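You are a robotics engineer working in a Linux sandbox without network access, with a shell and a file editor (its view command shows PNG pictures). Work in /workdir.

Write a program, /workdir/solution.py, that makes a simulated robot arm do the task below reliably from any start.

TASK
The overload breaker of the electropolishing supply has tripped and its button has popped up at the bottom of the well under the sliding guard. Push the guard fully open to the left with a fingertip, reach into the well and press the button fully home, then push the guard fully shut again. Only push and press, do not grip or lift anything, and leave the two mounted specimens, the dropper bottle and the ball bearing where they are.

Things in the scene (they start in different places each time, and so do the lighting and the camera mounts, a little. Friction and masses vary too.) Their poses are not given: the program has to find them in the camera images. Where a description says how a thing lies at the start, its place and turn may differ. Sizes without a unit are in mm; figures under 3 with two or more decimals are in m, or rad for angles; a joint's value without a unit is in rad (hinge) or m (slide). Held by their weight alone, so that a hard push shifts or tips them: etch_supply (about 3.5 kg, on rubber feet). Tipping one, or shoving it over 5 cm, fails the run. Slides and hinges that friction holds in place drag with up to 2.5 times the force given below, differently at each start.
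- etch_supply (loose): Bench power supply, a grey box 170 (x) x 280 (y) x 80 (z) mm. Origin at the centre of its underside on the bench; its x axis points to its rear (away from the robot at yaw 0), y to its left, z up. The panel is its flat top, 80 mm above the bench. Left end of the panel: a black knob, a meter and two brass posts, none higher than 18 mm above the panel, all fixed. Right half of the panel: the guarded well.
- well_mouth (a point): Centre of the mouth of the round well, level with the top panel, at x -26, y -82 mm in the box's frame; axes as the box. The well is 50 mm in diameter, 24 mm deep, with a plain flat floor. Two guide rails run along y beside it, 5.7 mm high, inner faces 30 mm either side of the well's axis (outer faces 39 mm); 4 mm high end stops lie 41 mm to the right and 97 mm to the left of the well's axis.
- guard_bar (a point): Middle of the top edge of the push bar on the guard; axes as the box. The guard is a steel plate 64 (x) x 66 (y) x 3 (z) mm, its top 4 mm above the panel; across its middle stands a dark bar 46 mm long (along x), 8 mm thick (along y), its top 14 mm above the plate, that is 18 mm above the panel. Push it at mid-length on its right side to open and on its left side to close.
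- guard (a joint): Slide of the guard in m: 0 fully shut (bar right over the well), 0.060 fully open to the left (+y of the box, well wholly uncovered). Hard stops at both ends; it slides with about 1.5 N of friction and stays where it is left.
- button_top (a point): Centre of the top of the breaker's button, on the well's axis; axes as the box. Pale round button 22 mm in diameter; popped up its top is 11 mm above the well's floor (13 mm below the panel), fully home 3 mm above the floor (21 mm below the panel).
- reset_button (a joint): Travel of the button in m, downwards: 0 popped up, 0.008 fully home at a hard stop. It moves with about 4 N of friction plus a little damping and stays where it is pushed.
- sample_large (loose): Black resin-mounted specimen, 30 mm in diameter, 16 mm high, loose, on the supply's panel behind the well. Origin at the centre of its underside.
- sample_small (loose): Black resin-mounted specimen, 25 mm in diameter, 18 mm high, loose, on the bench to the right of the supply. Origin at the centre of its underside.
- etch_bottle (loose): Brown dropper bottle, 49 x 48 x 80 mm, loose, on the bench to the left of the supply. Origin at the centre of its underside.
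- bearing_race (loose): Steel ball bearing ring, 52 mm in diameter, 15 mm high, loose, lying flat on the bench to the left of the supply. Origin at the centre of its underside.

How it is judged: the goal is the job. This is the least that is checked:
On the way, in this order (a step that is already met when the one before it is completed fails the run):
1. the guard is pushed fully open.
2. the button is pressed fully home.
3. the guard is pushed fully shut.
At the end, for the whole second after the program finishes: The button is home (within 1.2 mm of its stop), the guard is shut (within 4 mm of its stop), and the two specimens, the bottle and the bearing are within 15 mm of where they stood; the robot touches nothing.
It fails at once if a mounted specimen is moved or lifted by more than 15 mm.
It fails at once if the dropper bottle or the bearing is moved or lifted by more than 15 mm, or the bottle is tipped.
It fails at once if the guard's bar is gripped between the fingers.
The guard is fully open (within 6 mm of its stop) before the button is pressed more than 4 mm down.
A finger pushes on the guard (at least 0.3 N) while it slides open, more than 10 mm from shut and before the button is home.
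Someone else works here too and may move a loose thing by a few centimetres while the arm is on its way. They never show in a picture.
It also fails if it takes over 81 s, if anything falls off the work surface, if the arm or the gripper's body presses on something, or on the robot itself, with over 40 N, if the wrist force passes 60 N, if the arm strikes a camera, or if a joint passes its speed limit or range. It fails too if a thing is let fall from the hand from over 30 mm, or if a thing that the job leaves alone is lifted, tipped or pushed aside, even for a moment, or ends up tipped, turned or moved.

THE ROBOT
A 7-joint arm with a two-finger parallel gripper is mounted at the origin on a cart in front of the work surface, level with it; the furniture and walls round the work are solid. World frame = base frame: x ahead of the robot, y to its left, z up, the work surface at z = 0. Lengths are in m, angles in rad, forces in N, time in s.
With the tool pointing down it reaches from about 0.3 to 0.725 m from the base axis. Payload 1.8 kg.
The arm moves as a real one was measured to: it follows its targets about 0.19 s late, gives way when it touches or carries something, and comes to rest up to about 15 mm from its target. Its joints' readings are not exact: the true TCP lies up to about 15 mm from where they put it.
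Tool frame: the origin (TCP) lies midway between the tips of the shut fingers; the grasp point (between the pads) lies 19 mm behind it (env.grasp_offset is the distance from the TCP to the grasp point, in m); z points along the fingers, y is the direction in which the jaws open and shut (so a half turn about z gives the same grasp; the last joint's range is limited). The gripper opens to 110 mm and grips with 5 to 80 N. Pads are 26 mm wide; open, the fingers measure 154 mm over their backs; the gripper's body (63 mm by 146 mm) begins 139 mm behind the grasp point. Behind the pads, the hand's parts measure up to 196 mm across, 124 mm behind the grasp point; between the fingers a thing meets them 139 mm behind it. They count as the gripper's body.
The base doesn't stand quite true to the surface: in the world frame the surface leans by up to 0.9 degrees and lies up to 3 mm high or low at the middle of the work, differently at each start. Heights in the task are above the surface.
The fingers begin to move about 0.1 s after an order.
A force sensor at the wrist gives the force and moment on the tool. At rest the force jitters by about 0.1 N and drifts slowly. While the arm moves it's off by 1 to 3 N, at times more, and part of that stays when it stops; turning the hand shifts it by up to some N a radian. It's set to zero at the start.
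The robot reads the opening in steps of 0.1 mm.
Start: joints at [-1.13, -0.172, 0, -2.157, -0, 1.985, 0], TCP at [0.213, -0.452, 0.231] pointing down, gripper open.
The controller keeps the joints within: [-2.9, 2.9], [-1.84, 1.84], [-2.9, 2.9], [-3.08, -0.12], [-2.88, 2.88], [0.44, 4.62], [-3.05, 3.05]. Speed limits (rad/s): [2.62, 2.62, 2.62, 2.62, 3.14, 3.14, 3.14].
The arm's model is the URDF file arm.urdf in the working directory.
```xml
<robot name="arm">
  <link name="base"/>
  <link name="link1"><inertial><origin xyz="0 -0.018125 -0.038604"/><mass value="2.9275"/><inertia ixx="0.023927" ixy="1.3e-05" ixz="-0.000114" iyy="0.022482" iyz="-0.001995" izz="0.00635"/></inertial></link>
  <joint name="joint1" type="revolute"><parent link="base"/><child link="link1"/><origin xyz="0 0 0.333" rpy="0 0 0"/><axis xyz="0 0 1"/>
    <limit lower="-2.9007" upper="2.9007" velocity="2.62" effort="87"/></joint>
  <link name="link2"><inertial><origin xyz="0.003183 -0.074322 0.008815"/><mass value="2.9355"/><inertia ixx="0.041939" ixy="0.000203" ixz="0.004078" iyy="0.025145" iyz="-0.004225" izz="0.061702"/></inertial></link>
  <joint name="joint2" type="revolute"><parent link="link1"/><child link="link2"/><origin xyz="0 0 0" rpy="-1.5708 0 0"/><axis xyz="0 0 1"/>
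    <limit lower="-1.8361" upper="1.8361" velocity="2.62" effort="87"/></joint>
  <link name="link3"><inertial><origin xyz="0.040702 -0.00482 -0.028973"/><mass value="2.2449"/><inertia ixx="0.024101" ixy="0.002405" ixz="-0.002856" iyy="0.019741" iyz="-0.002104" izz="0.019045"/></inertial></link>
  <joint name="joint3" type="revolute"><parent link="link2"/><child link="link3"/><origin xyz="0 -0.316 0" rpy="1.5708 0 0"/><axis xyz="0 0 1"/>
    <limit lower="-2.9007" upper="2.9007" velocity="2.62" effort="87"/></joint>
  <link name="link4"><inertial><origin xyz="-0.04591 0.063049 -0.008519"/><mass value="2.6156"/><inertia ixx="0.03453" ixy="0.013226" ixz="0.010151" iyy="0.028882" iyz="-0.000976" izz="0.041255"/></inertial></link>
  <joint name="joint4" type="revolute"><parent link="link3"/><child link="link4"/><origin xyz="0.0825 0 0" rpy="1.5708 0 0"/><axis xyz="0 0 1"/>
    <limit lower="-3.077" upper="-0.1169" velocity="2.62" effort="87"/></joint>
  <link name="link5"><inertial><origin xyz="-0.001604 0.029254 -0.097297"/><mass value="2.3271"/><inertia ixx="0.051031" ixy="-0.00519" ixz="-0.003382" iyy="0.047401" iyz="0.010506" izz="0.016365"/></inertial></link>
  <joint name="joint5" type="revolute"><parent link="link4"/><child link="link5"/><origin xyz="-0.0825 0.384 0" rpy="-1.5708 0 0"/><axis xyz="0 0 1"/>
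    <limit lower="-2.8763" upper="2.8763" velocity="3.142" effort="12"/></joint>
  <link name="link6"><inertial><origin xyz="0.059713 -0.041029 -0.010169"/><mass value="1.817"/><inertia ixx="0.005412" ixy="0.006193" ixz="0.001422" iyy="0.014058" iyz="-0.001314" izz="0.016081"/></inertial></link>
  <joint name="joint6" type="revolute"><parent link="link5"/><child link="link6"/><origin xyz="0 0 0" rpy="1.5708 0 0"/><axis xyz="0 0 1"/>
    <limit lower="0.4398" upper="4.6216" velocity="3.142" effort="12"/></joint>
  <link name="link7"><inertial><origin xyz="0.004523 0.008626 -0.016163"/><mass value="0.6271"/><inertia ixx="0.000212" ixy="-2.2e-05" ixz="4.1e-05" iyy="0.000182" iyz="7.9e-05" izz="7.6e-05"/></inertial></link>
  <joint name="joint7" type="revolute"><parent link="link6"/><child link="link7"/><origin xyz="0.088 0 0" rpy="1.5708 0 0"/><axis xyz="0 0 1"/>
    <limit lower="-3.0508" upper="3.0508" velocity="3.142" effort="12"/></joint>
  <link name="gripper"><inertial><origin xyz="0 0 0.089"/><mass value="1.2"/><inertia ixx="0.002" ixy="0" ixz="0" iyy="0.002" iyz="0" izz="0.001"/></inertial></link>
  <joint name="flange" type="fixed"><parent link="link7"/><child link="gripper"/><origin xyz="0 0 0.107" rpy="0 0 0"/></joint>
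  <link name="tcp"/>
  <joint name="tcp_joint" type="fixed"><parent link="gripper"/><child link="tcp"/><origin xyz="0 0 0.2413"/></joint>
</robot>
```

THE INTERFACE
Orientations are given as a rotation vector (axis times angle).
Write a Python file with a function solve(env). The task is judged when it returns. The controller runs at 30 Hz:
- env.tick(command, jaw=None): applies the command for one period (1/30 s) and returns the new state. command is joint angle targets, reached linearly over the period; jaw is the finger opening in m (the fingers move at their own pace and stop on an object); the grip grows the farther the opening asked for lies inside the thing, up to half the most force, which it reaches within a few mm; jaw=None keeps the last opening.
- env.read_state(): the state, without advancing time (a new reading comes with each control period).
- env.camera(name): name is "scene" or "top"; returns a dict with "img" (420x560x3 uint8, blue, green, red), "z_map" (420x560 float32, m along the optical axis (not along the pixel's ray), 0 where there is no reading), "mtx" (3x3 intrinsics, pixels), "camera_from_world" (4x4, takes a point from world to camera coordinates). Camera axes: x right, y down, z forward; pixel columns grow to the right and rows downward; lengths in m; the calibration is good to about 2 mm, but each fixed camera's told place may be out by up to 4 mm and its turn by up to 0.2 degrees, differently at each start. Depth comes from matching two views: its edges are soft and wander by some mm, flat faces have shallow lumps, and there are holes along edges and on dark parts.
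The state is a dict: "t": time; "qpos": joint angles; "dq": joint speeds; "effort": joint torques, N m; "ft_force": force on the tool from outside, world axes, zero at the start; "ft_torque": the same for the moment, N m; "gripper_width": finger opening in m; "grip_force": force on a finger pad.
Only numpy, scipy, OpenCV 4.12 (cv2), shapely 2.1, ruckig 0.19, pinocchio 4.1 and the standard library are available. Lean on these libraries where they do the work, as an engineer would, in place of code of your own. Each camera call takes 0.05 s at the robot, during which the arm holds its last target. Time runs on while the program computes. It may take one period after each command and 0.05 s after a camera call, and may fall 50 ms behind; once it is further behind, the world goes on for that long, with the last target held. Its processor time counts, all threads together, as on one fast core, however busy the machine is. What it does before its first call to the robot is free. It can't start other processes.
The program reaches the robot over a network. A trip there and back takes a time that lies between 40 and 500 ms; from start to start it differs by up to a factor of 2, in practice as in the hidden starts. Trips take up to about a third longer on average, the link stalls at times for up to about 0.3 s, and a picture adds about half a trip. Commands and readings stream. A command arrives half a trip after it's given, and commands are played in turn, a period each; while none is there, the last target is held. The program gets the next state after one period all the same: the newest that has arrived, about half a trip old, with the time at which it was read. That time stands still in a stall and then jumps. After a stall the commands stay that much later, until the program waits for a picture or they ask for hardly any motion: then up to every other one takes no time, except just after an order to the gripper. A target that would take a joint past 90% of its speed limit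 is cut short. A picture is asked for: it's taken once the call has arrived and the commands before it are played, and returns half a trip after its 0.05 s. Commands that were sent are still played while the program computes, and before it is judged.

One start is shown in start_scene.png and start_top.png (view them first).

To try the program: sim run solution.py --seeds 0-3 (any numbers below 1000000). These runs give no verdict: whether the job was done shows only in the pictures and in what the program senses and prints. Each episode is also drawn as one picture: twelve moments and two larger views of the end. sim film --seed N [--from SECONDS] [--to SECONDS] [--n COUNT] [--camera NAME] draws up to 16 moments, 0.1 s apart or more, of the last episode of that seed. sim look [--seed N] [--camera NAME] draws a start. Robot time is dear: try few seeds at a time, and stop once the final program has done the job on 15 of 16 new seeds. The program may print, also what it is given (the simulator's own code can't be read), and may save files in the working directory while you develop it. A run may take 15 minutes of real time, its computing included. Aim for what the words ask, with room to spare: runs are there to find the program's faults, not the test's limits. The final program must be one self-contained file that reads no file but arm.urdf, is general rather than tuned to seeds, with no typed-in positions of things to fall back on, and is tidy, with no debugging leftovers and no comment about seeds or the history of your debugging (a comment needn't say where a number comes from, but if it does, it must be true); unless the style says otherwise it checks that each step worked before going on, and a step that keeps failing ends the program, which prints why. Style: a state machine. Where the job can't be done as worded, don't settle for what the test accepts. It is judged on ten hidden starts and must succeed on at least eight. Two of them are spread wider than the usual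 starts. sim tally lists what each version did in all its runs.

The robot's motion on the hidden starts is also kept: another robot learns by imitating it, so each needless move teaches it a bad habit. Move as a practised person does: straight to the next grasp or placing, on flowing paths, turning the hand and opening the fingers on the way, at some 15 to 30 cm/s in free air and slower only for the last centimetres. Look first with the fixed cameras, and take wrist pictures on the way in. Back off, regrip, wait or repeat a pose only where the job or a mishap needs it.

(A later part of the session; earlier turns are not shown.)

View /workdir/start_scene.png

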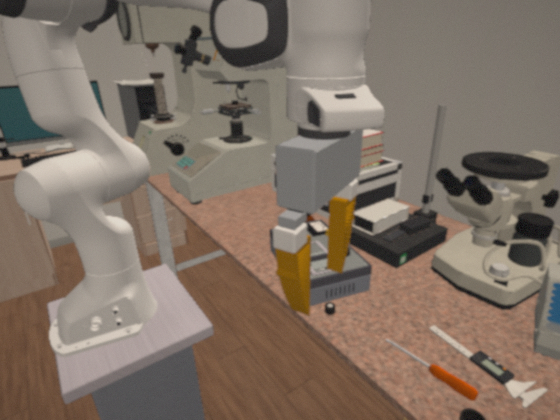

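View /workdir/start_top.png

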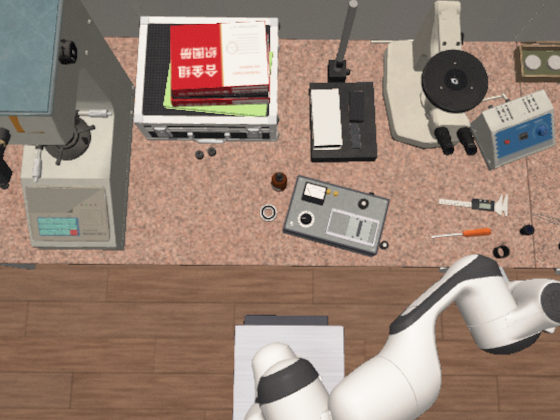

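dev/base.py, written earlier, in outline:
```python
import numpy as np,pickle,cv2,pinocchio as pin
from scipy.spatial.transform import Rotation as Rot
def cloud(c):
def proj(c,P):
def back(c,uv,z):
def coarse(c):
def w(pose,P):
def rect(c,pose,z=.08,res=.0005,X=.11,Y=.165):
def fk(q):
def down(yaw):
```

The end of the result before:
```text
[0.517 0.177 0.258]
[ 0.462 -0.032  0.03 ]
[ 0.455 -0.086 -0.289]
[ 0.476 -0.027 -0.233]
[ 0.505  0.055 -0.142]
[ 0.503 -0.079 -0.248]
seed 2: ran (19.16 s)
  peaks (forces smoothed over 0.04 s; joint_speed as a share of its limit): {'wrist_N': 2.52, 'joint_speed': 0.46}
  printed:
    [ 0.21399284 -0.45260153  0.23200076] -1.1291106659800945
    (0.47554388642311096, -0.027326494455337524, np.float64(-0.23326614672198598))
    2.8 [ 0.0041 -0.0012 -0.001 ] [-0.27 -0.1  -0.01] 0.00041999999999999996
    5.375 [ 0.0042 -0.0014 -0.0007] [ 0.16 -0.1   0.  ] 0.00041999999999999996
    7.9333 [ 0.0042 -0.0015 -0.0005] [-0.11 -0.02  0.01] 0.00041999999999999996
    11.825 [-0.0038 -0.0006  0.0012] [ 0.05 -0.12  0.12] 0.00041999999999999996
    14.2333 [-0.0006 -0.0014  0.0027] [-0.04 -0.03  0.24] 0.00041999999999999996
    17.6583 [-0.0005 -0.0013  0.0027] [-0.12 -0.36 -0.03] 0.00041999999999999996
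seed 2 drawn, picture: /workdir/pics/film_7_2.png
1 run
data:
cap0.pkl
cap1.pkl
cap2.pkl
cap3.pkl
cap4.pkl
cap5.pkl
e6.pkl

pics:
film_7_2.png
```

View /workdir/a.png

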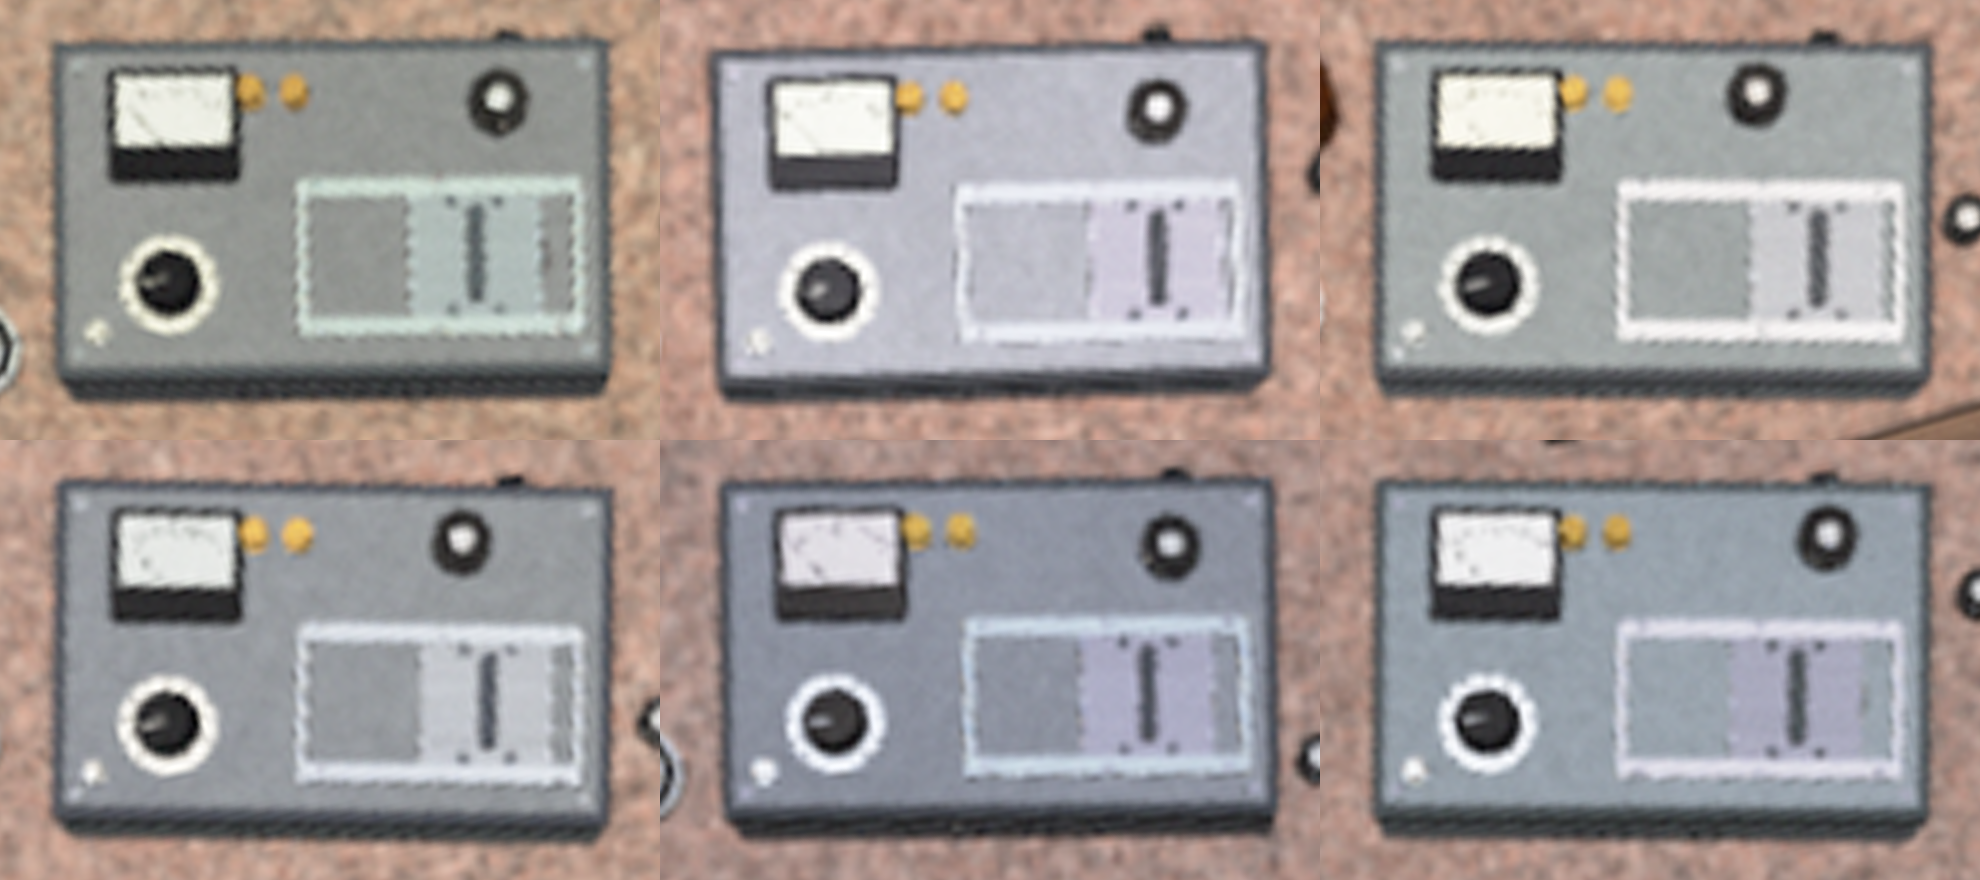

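```bash
cd /workdir; cat > dev/r2.py <<'E'
from base import *
top,pose,pics,log=pickle.load(open('data/e6.pkl','rb'))
A=[];B=[]
for a,b,s in pics:
    p,R=fk(s['qpos']);u,v=proj(a,p).astype(int)
    h=75
    im=cv2.resize(a['img'][v-h-25:v+h-25,u-h:u+h],None,fx=4,fy=4,interpolation=cv2.INTER_CUBIC)
    c=((proj(a,p)-[u-h,v-h-25]+.5)*4).astype(int);cv2.circle(im,tuple(c),2,(0,0,255),-1);A.append(im)
    if b:B.append(b['img'])
cv2.imwrite('a.png',np.vstack([np.hstack(A[:3]),np.hstack(A[3:])]));cv2.imwrite('b.png',np.hstack(B))
E
python dev/r2.py
```

View /workdir/a.png

View /workdir/b.png

View /workdir/pics/film_7_2.png

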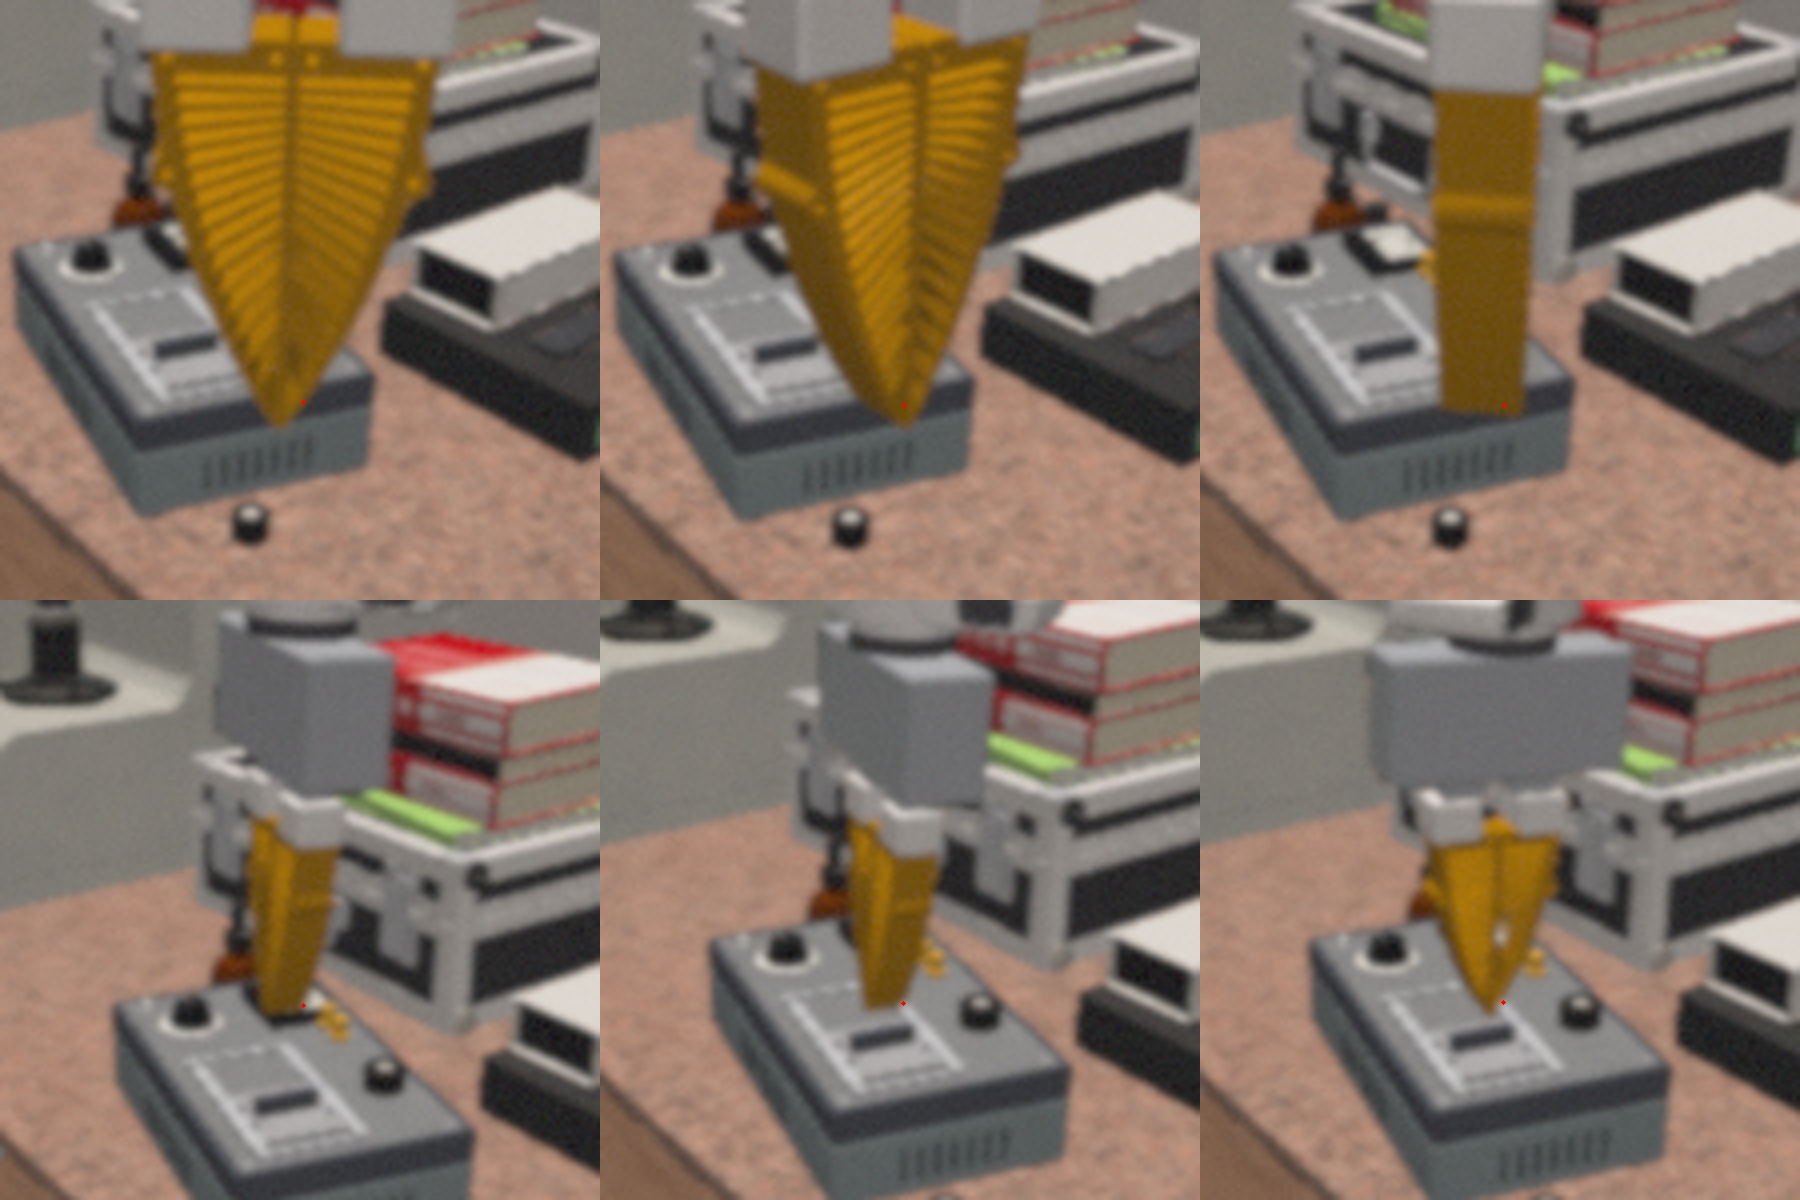

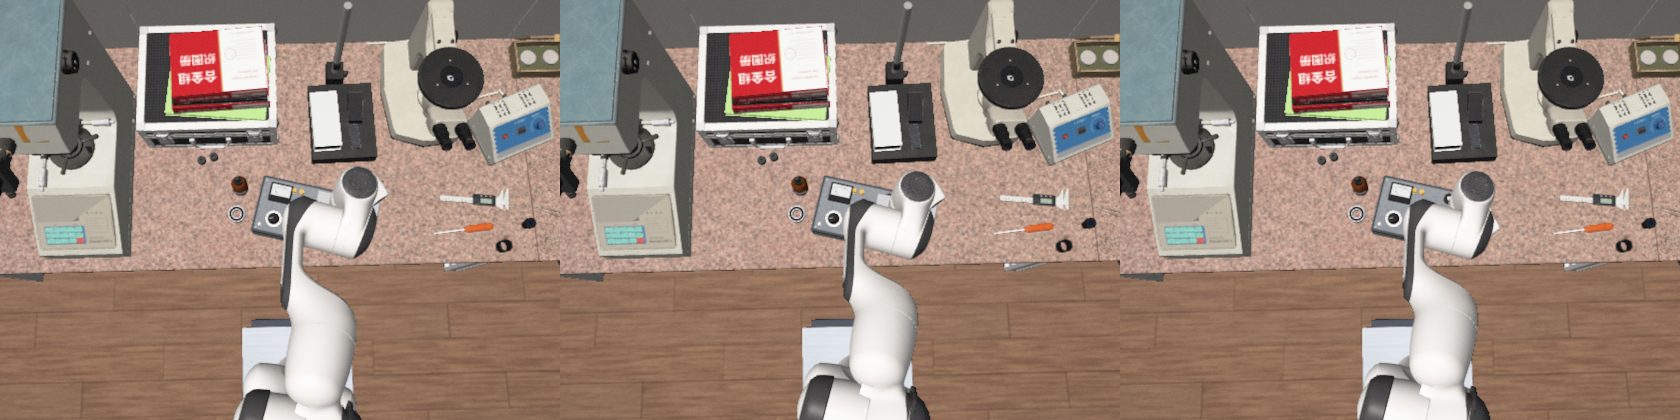

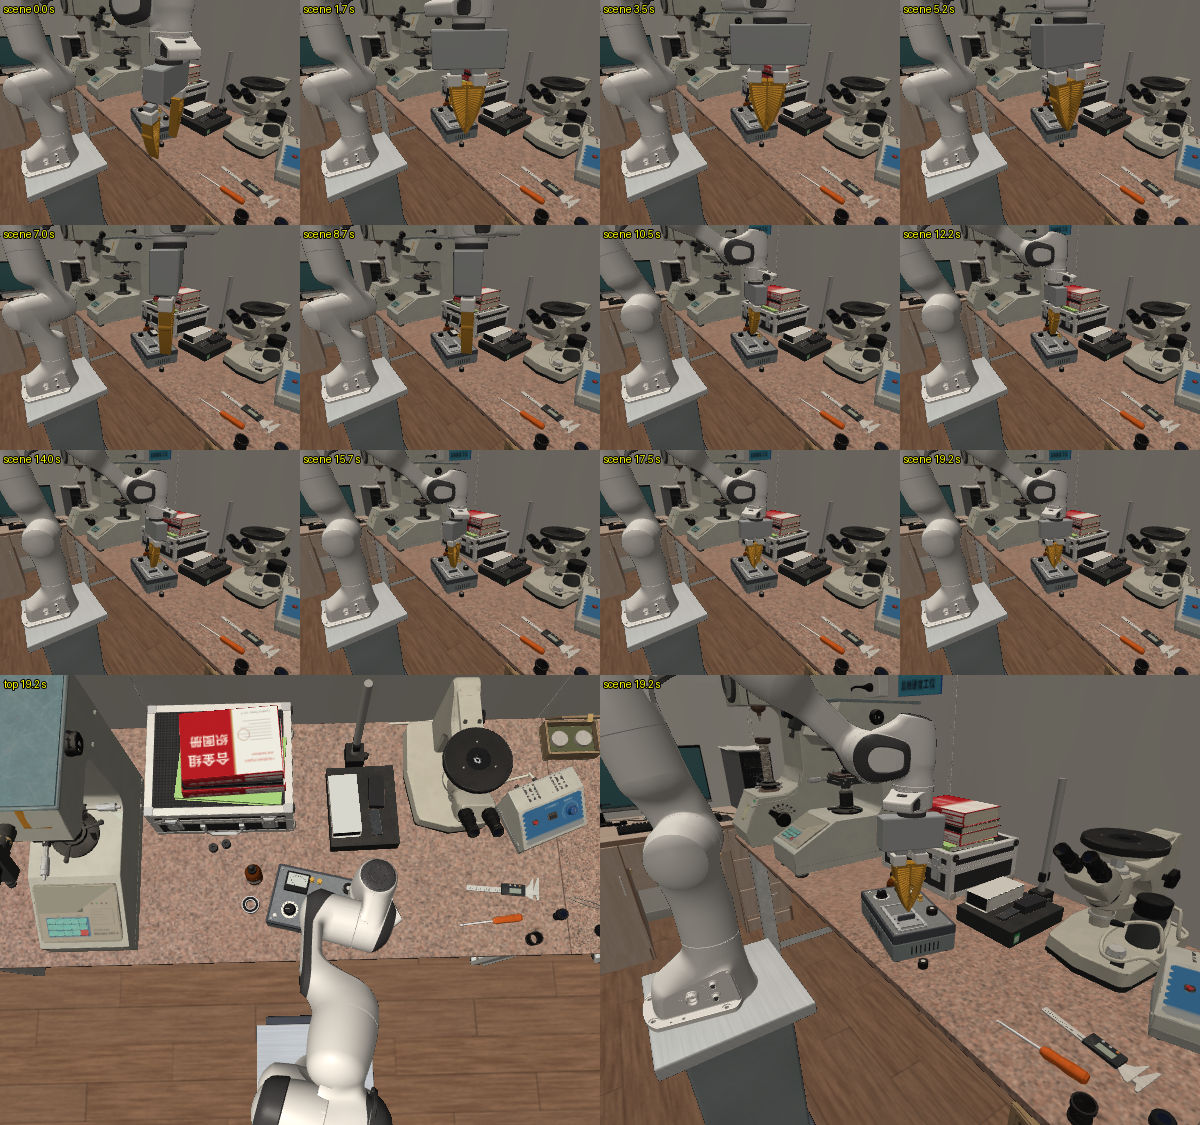

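```bash
cd /workdir; python -c "import matplotlib" ; cat > dev/plot.py <<'E'
import numpy as np,cv2
COL=[(0,0,220),(0,150,0),(220,0,0),(0,150,200),(180,0,180),(150,150,0),(0,0,0)]
def plot(t,panels,fn,W=1700,H=260,marks=()):
    out=[]
    for name,Y in panels:
        Y=np.asarray(Y).reshape(len(t),-1);im=np.full((H,W,3),255,np.uint8);lo,hi=np.nanmin(Y),np.nanmax(Y)+1e-9
        X=lambda t_:60+(t_-t[0])/(t[-1]-t[0])*(W-70);V=lambda y:H-10-(y-lo)/(hi-lo)*(H-25)
        st=10**np.floor(np.log10((hi-lo)/3));st*= 1 if (hi-lo)/st<12 else 2 if (hi-lo)/st<22 else 5
        for y in np.arange(np.ceil(lo/st)*st,hi,st):
            cv2.line(im,(60,int(V(y))),(W,int(V(y))),(225,)*3);cv2.putText(im,'%g'%round(y,5),(2,int(V(y))+4),0,.4,(0,0,0))
        for x in range(int(t[0])+1,int(t[-1])+1):
            cv2.line(im,(int(X(x)),0),(int(X(x)),H),(225,)*3);cv2.putText(im,str(x),(int(X(x)),H-2),0,.4,(0,0,0))
        for x,s in marks:
            cv2.line(im,(int(X(x)),0),(int(X(x)),H),(120,)*3);cv2.putText(im,s,(int(X(x)),28),0,.4,(0,0,0))
        for k in range(Y.shape[1]):cv2.polylines(im,[np.c_[X(t),V(Y[:,k])].astype(np.int32)],False,COL[k%7],1,cv2.LINE_AA)
        cv2.putText(im,name,(70,14),0,.5,(0,0,0));out.append(im)
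    cv2.imwrite(fn,np.vstack(out))
E
cat > dev/r3.py <<'E'
from base import *
from plot import plot
top,pose,pics,log=pickle.load(open('data/e6.pkl','rb'))
t=np.array([l[3]['t'] for l in log]);P=np.array([l[0] for l in log]);Q=np.array([l[2] for l in log]);q=np.array([l[3]['qpos'] for l in log])
X=np.array([fk(a)[0] for a in q])
plot(t,[('p',np.c_[P,X]),('err',np.clip(X-P,-.015,.015)*1e3),('qerr',np.clip(q-Q,-.02,.02)),('F',[l[3]['ft_force'] for l in log]),('dt',np.gradient(t))],'b.png')
A=[];B=[]
for a,b,s in pics[::2]+pics[3:4]:
    p,R=fk(s['qpos']);u,v=proj(a,p).astype(int);z=(a['camera_from_world']@np.r_[p,1])[2]
    h=60;cr=lambda i:cv2.resize(i[v-h-25:v+h-25,u-h:u+h],None,fx=4,fy=4,interpolation=cv2.INTER_NEAREST)
    d=cv2.applyColorMap(np.clip((a['z_map']-z+.12)/.24*255,0,255).astype(np.uint8),cv2.COLORMAP_TURBO);d[a['z_map']==0]=0
    A.append(cr(a['img']));B.append(cr(d))
cv2.imwrite('a.png',np.vstack([np.hstack(A),np.hstack(B)]))
E
python dev/r3.py
```

View /workdir/a.png

View /workdir/b.png

```text
Traceback (most recent call last):
  File "<string>", line 1, in <module>
    import matplotlib
ModuleNotFoundError: No module named 'matplotlib'
```

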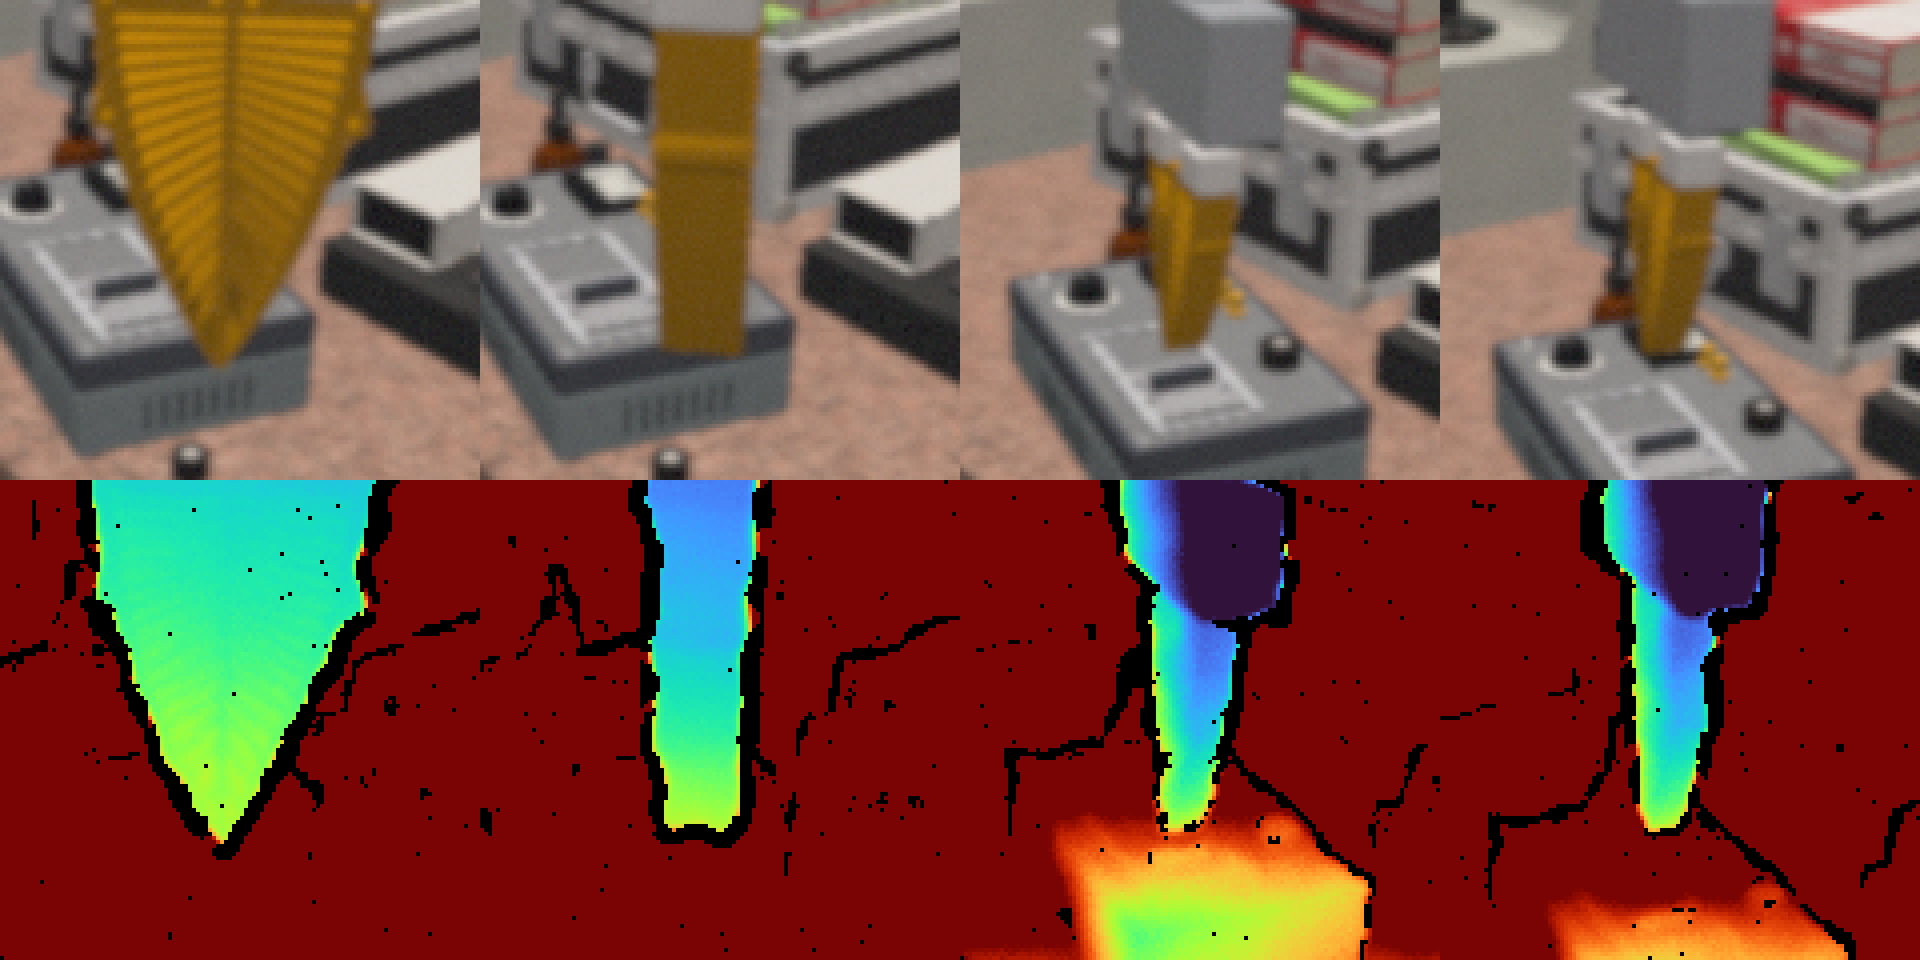

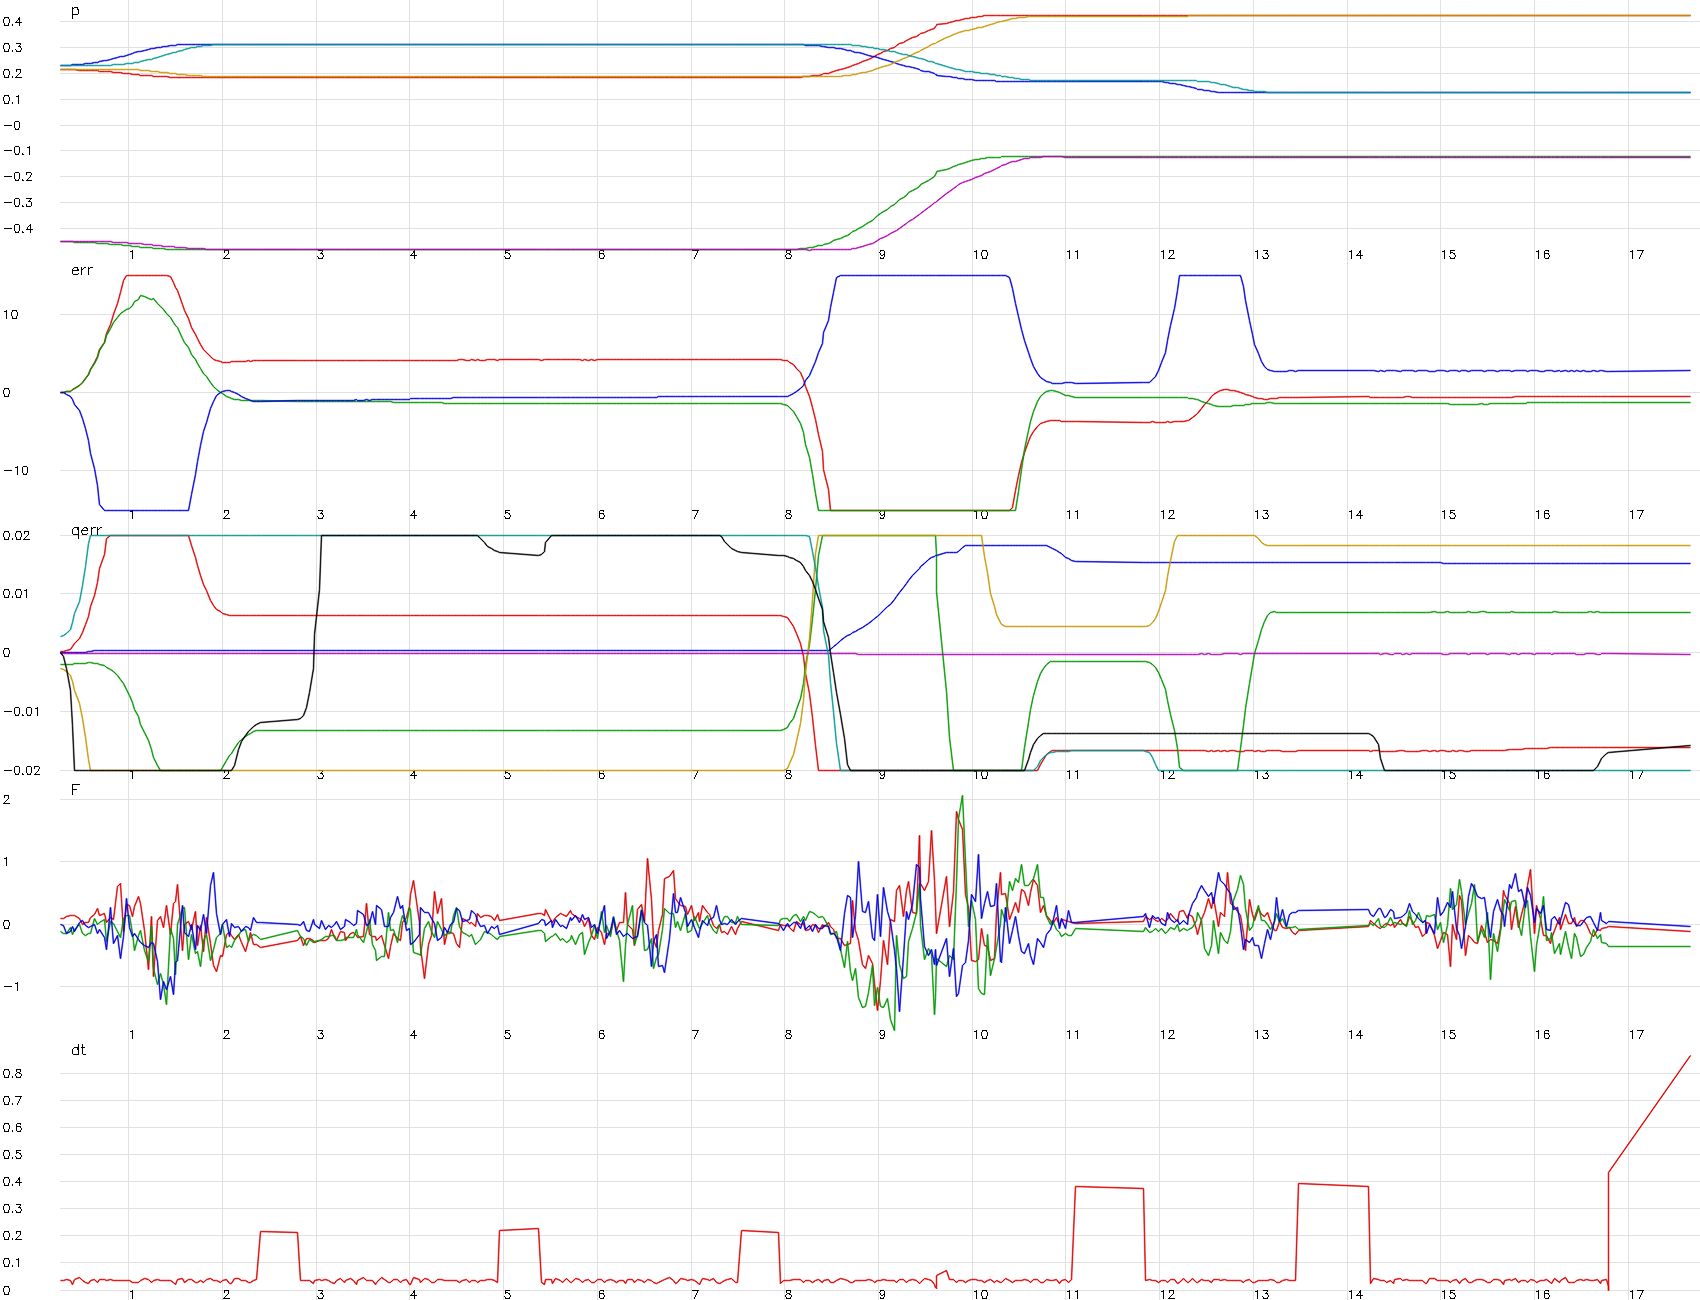

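```bash
cd /workdir; cat > dev/r4.py <<'E'
from base import *
top,pose,pics,log=pickle.load(open('data/e6.pkl','rb'))
a=pics[3][0];u,v=proj(a,w(pose,[0,0,.06])).astype(int)
cv2.imwrite('a.png',cv2.resize(a['img'][v-45:v+50,u-55:u+60],None,fx=10,fy=10,interpolation=cv2.INTER_LANCZOS4))
# finger profile from the close face-on picture
a,_,s=pics[0];p,R=fk(s['qpos'])
def yel(img):
    f=img.astype(np.float32);return (np.minimum(f[...,2],f[...,1]*1.4)-f[...,0])/(f.sum(-1)+30)
y,z=np.meshgrid(np.arange(-.07,.07,.0002),np.arange(-.15,.02,.0002))
uv=proj(a,np.stack([y*0+.013,y,z],-1)@R.T+p).astype(np.float32)
im=cv2.remap(a['img'],uv[...,0],uv[...,1],cv2.INTER_CUBIC);Y=yel(im)
print(R.round(2))
for r in range(50,850,25):
    k=np.where(Y[r]>.27)[0]
    if len(k):print(round(z[r,0]*1e3),(y[0,k[[0,-1]]]*1e3).round(1),round((k[-1]-k[0])*.1,1))
cv2.imwrite('b.png',np.hstack([im,cv2.applyColorMap(np.clip(Y*450,0,255).astype(np.uint8),cv2.COLORMAP_TURBO)]))
E
python dev/r4.py
```

View /workdir/a.png

View /workdir/b.png

```text
[[-0.65 -0.76  0.01]
 [-0.76  0.65 -0.02]
 [ 0.01 -0.02 -1.  ]]
-120 [-5.6 16. ] 10.8
-115 [-5.4 16.8] 11.1
-110 [-32.   42.8] 37.4
-105 [-31.   42.2] 36.6
-100 [-30.6  43.2] 36.9
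-95 [-31.4  42.2] 36.8
-90 [-29.2  42.2] 35.7
-85 [-30.4  43.2] 36.8
-80 [-32.4  43.4] 37.9
-75 [-32.   39.8] 35.9
-70 [-26.2  51.6] 38.9
-65 [-25.2  35.8] 30.5
-60 [-22.4  33.8] 28.1
-55 [-20.4  33.8] 27.1
-50 [-19.   31.6] 25.3
-45 [-17.2  29.2] 23.2
-40 [-15.2  27. ] 21.1
-35 [-13.2  25.2] 19.2
-30 [-10.4  23.4] 16.9
-25 [-8.  20.8] 14.4
-20 [-5.4 18.4] 11.9
-15 [-3.4 16.2] 9.8
-10 [-1.4 14. ] 7.7
-5 [ 1.8 11.8] 5.0
0 [6.2 8.4] 1.1
```

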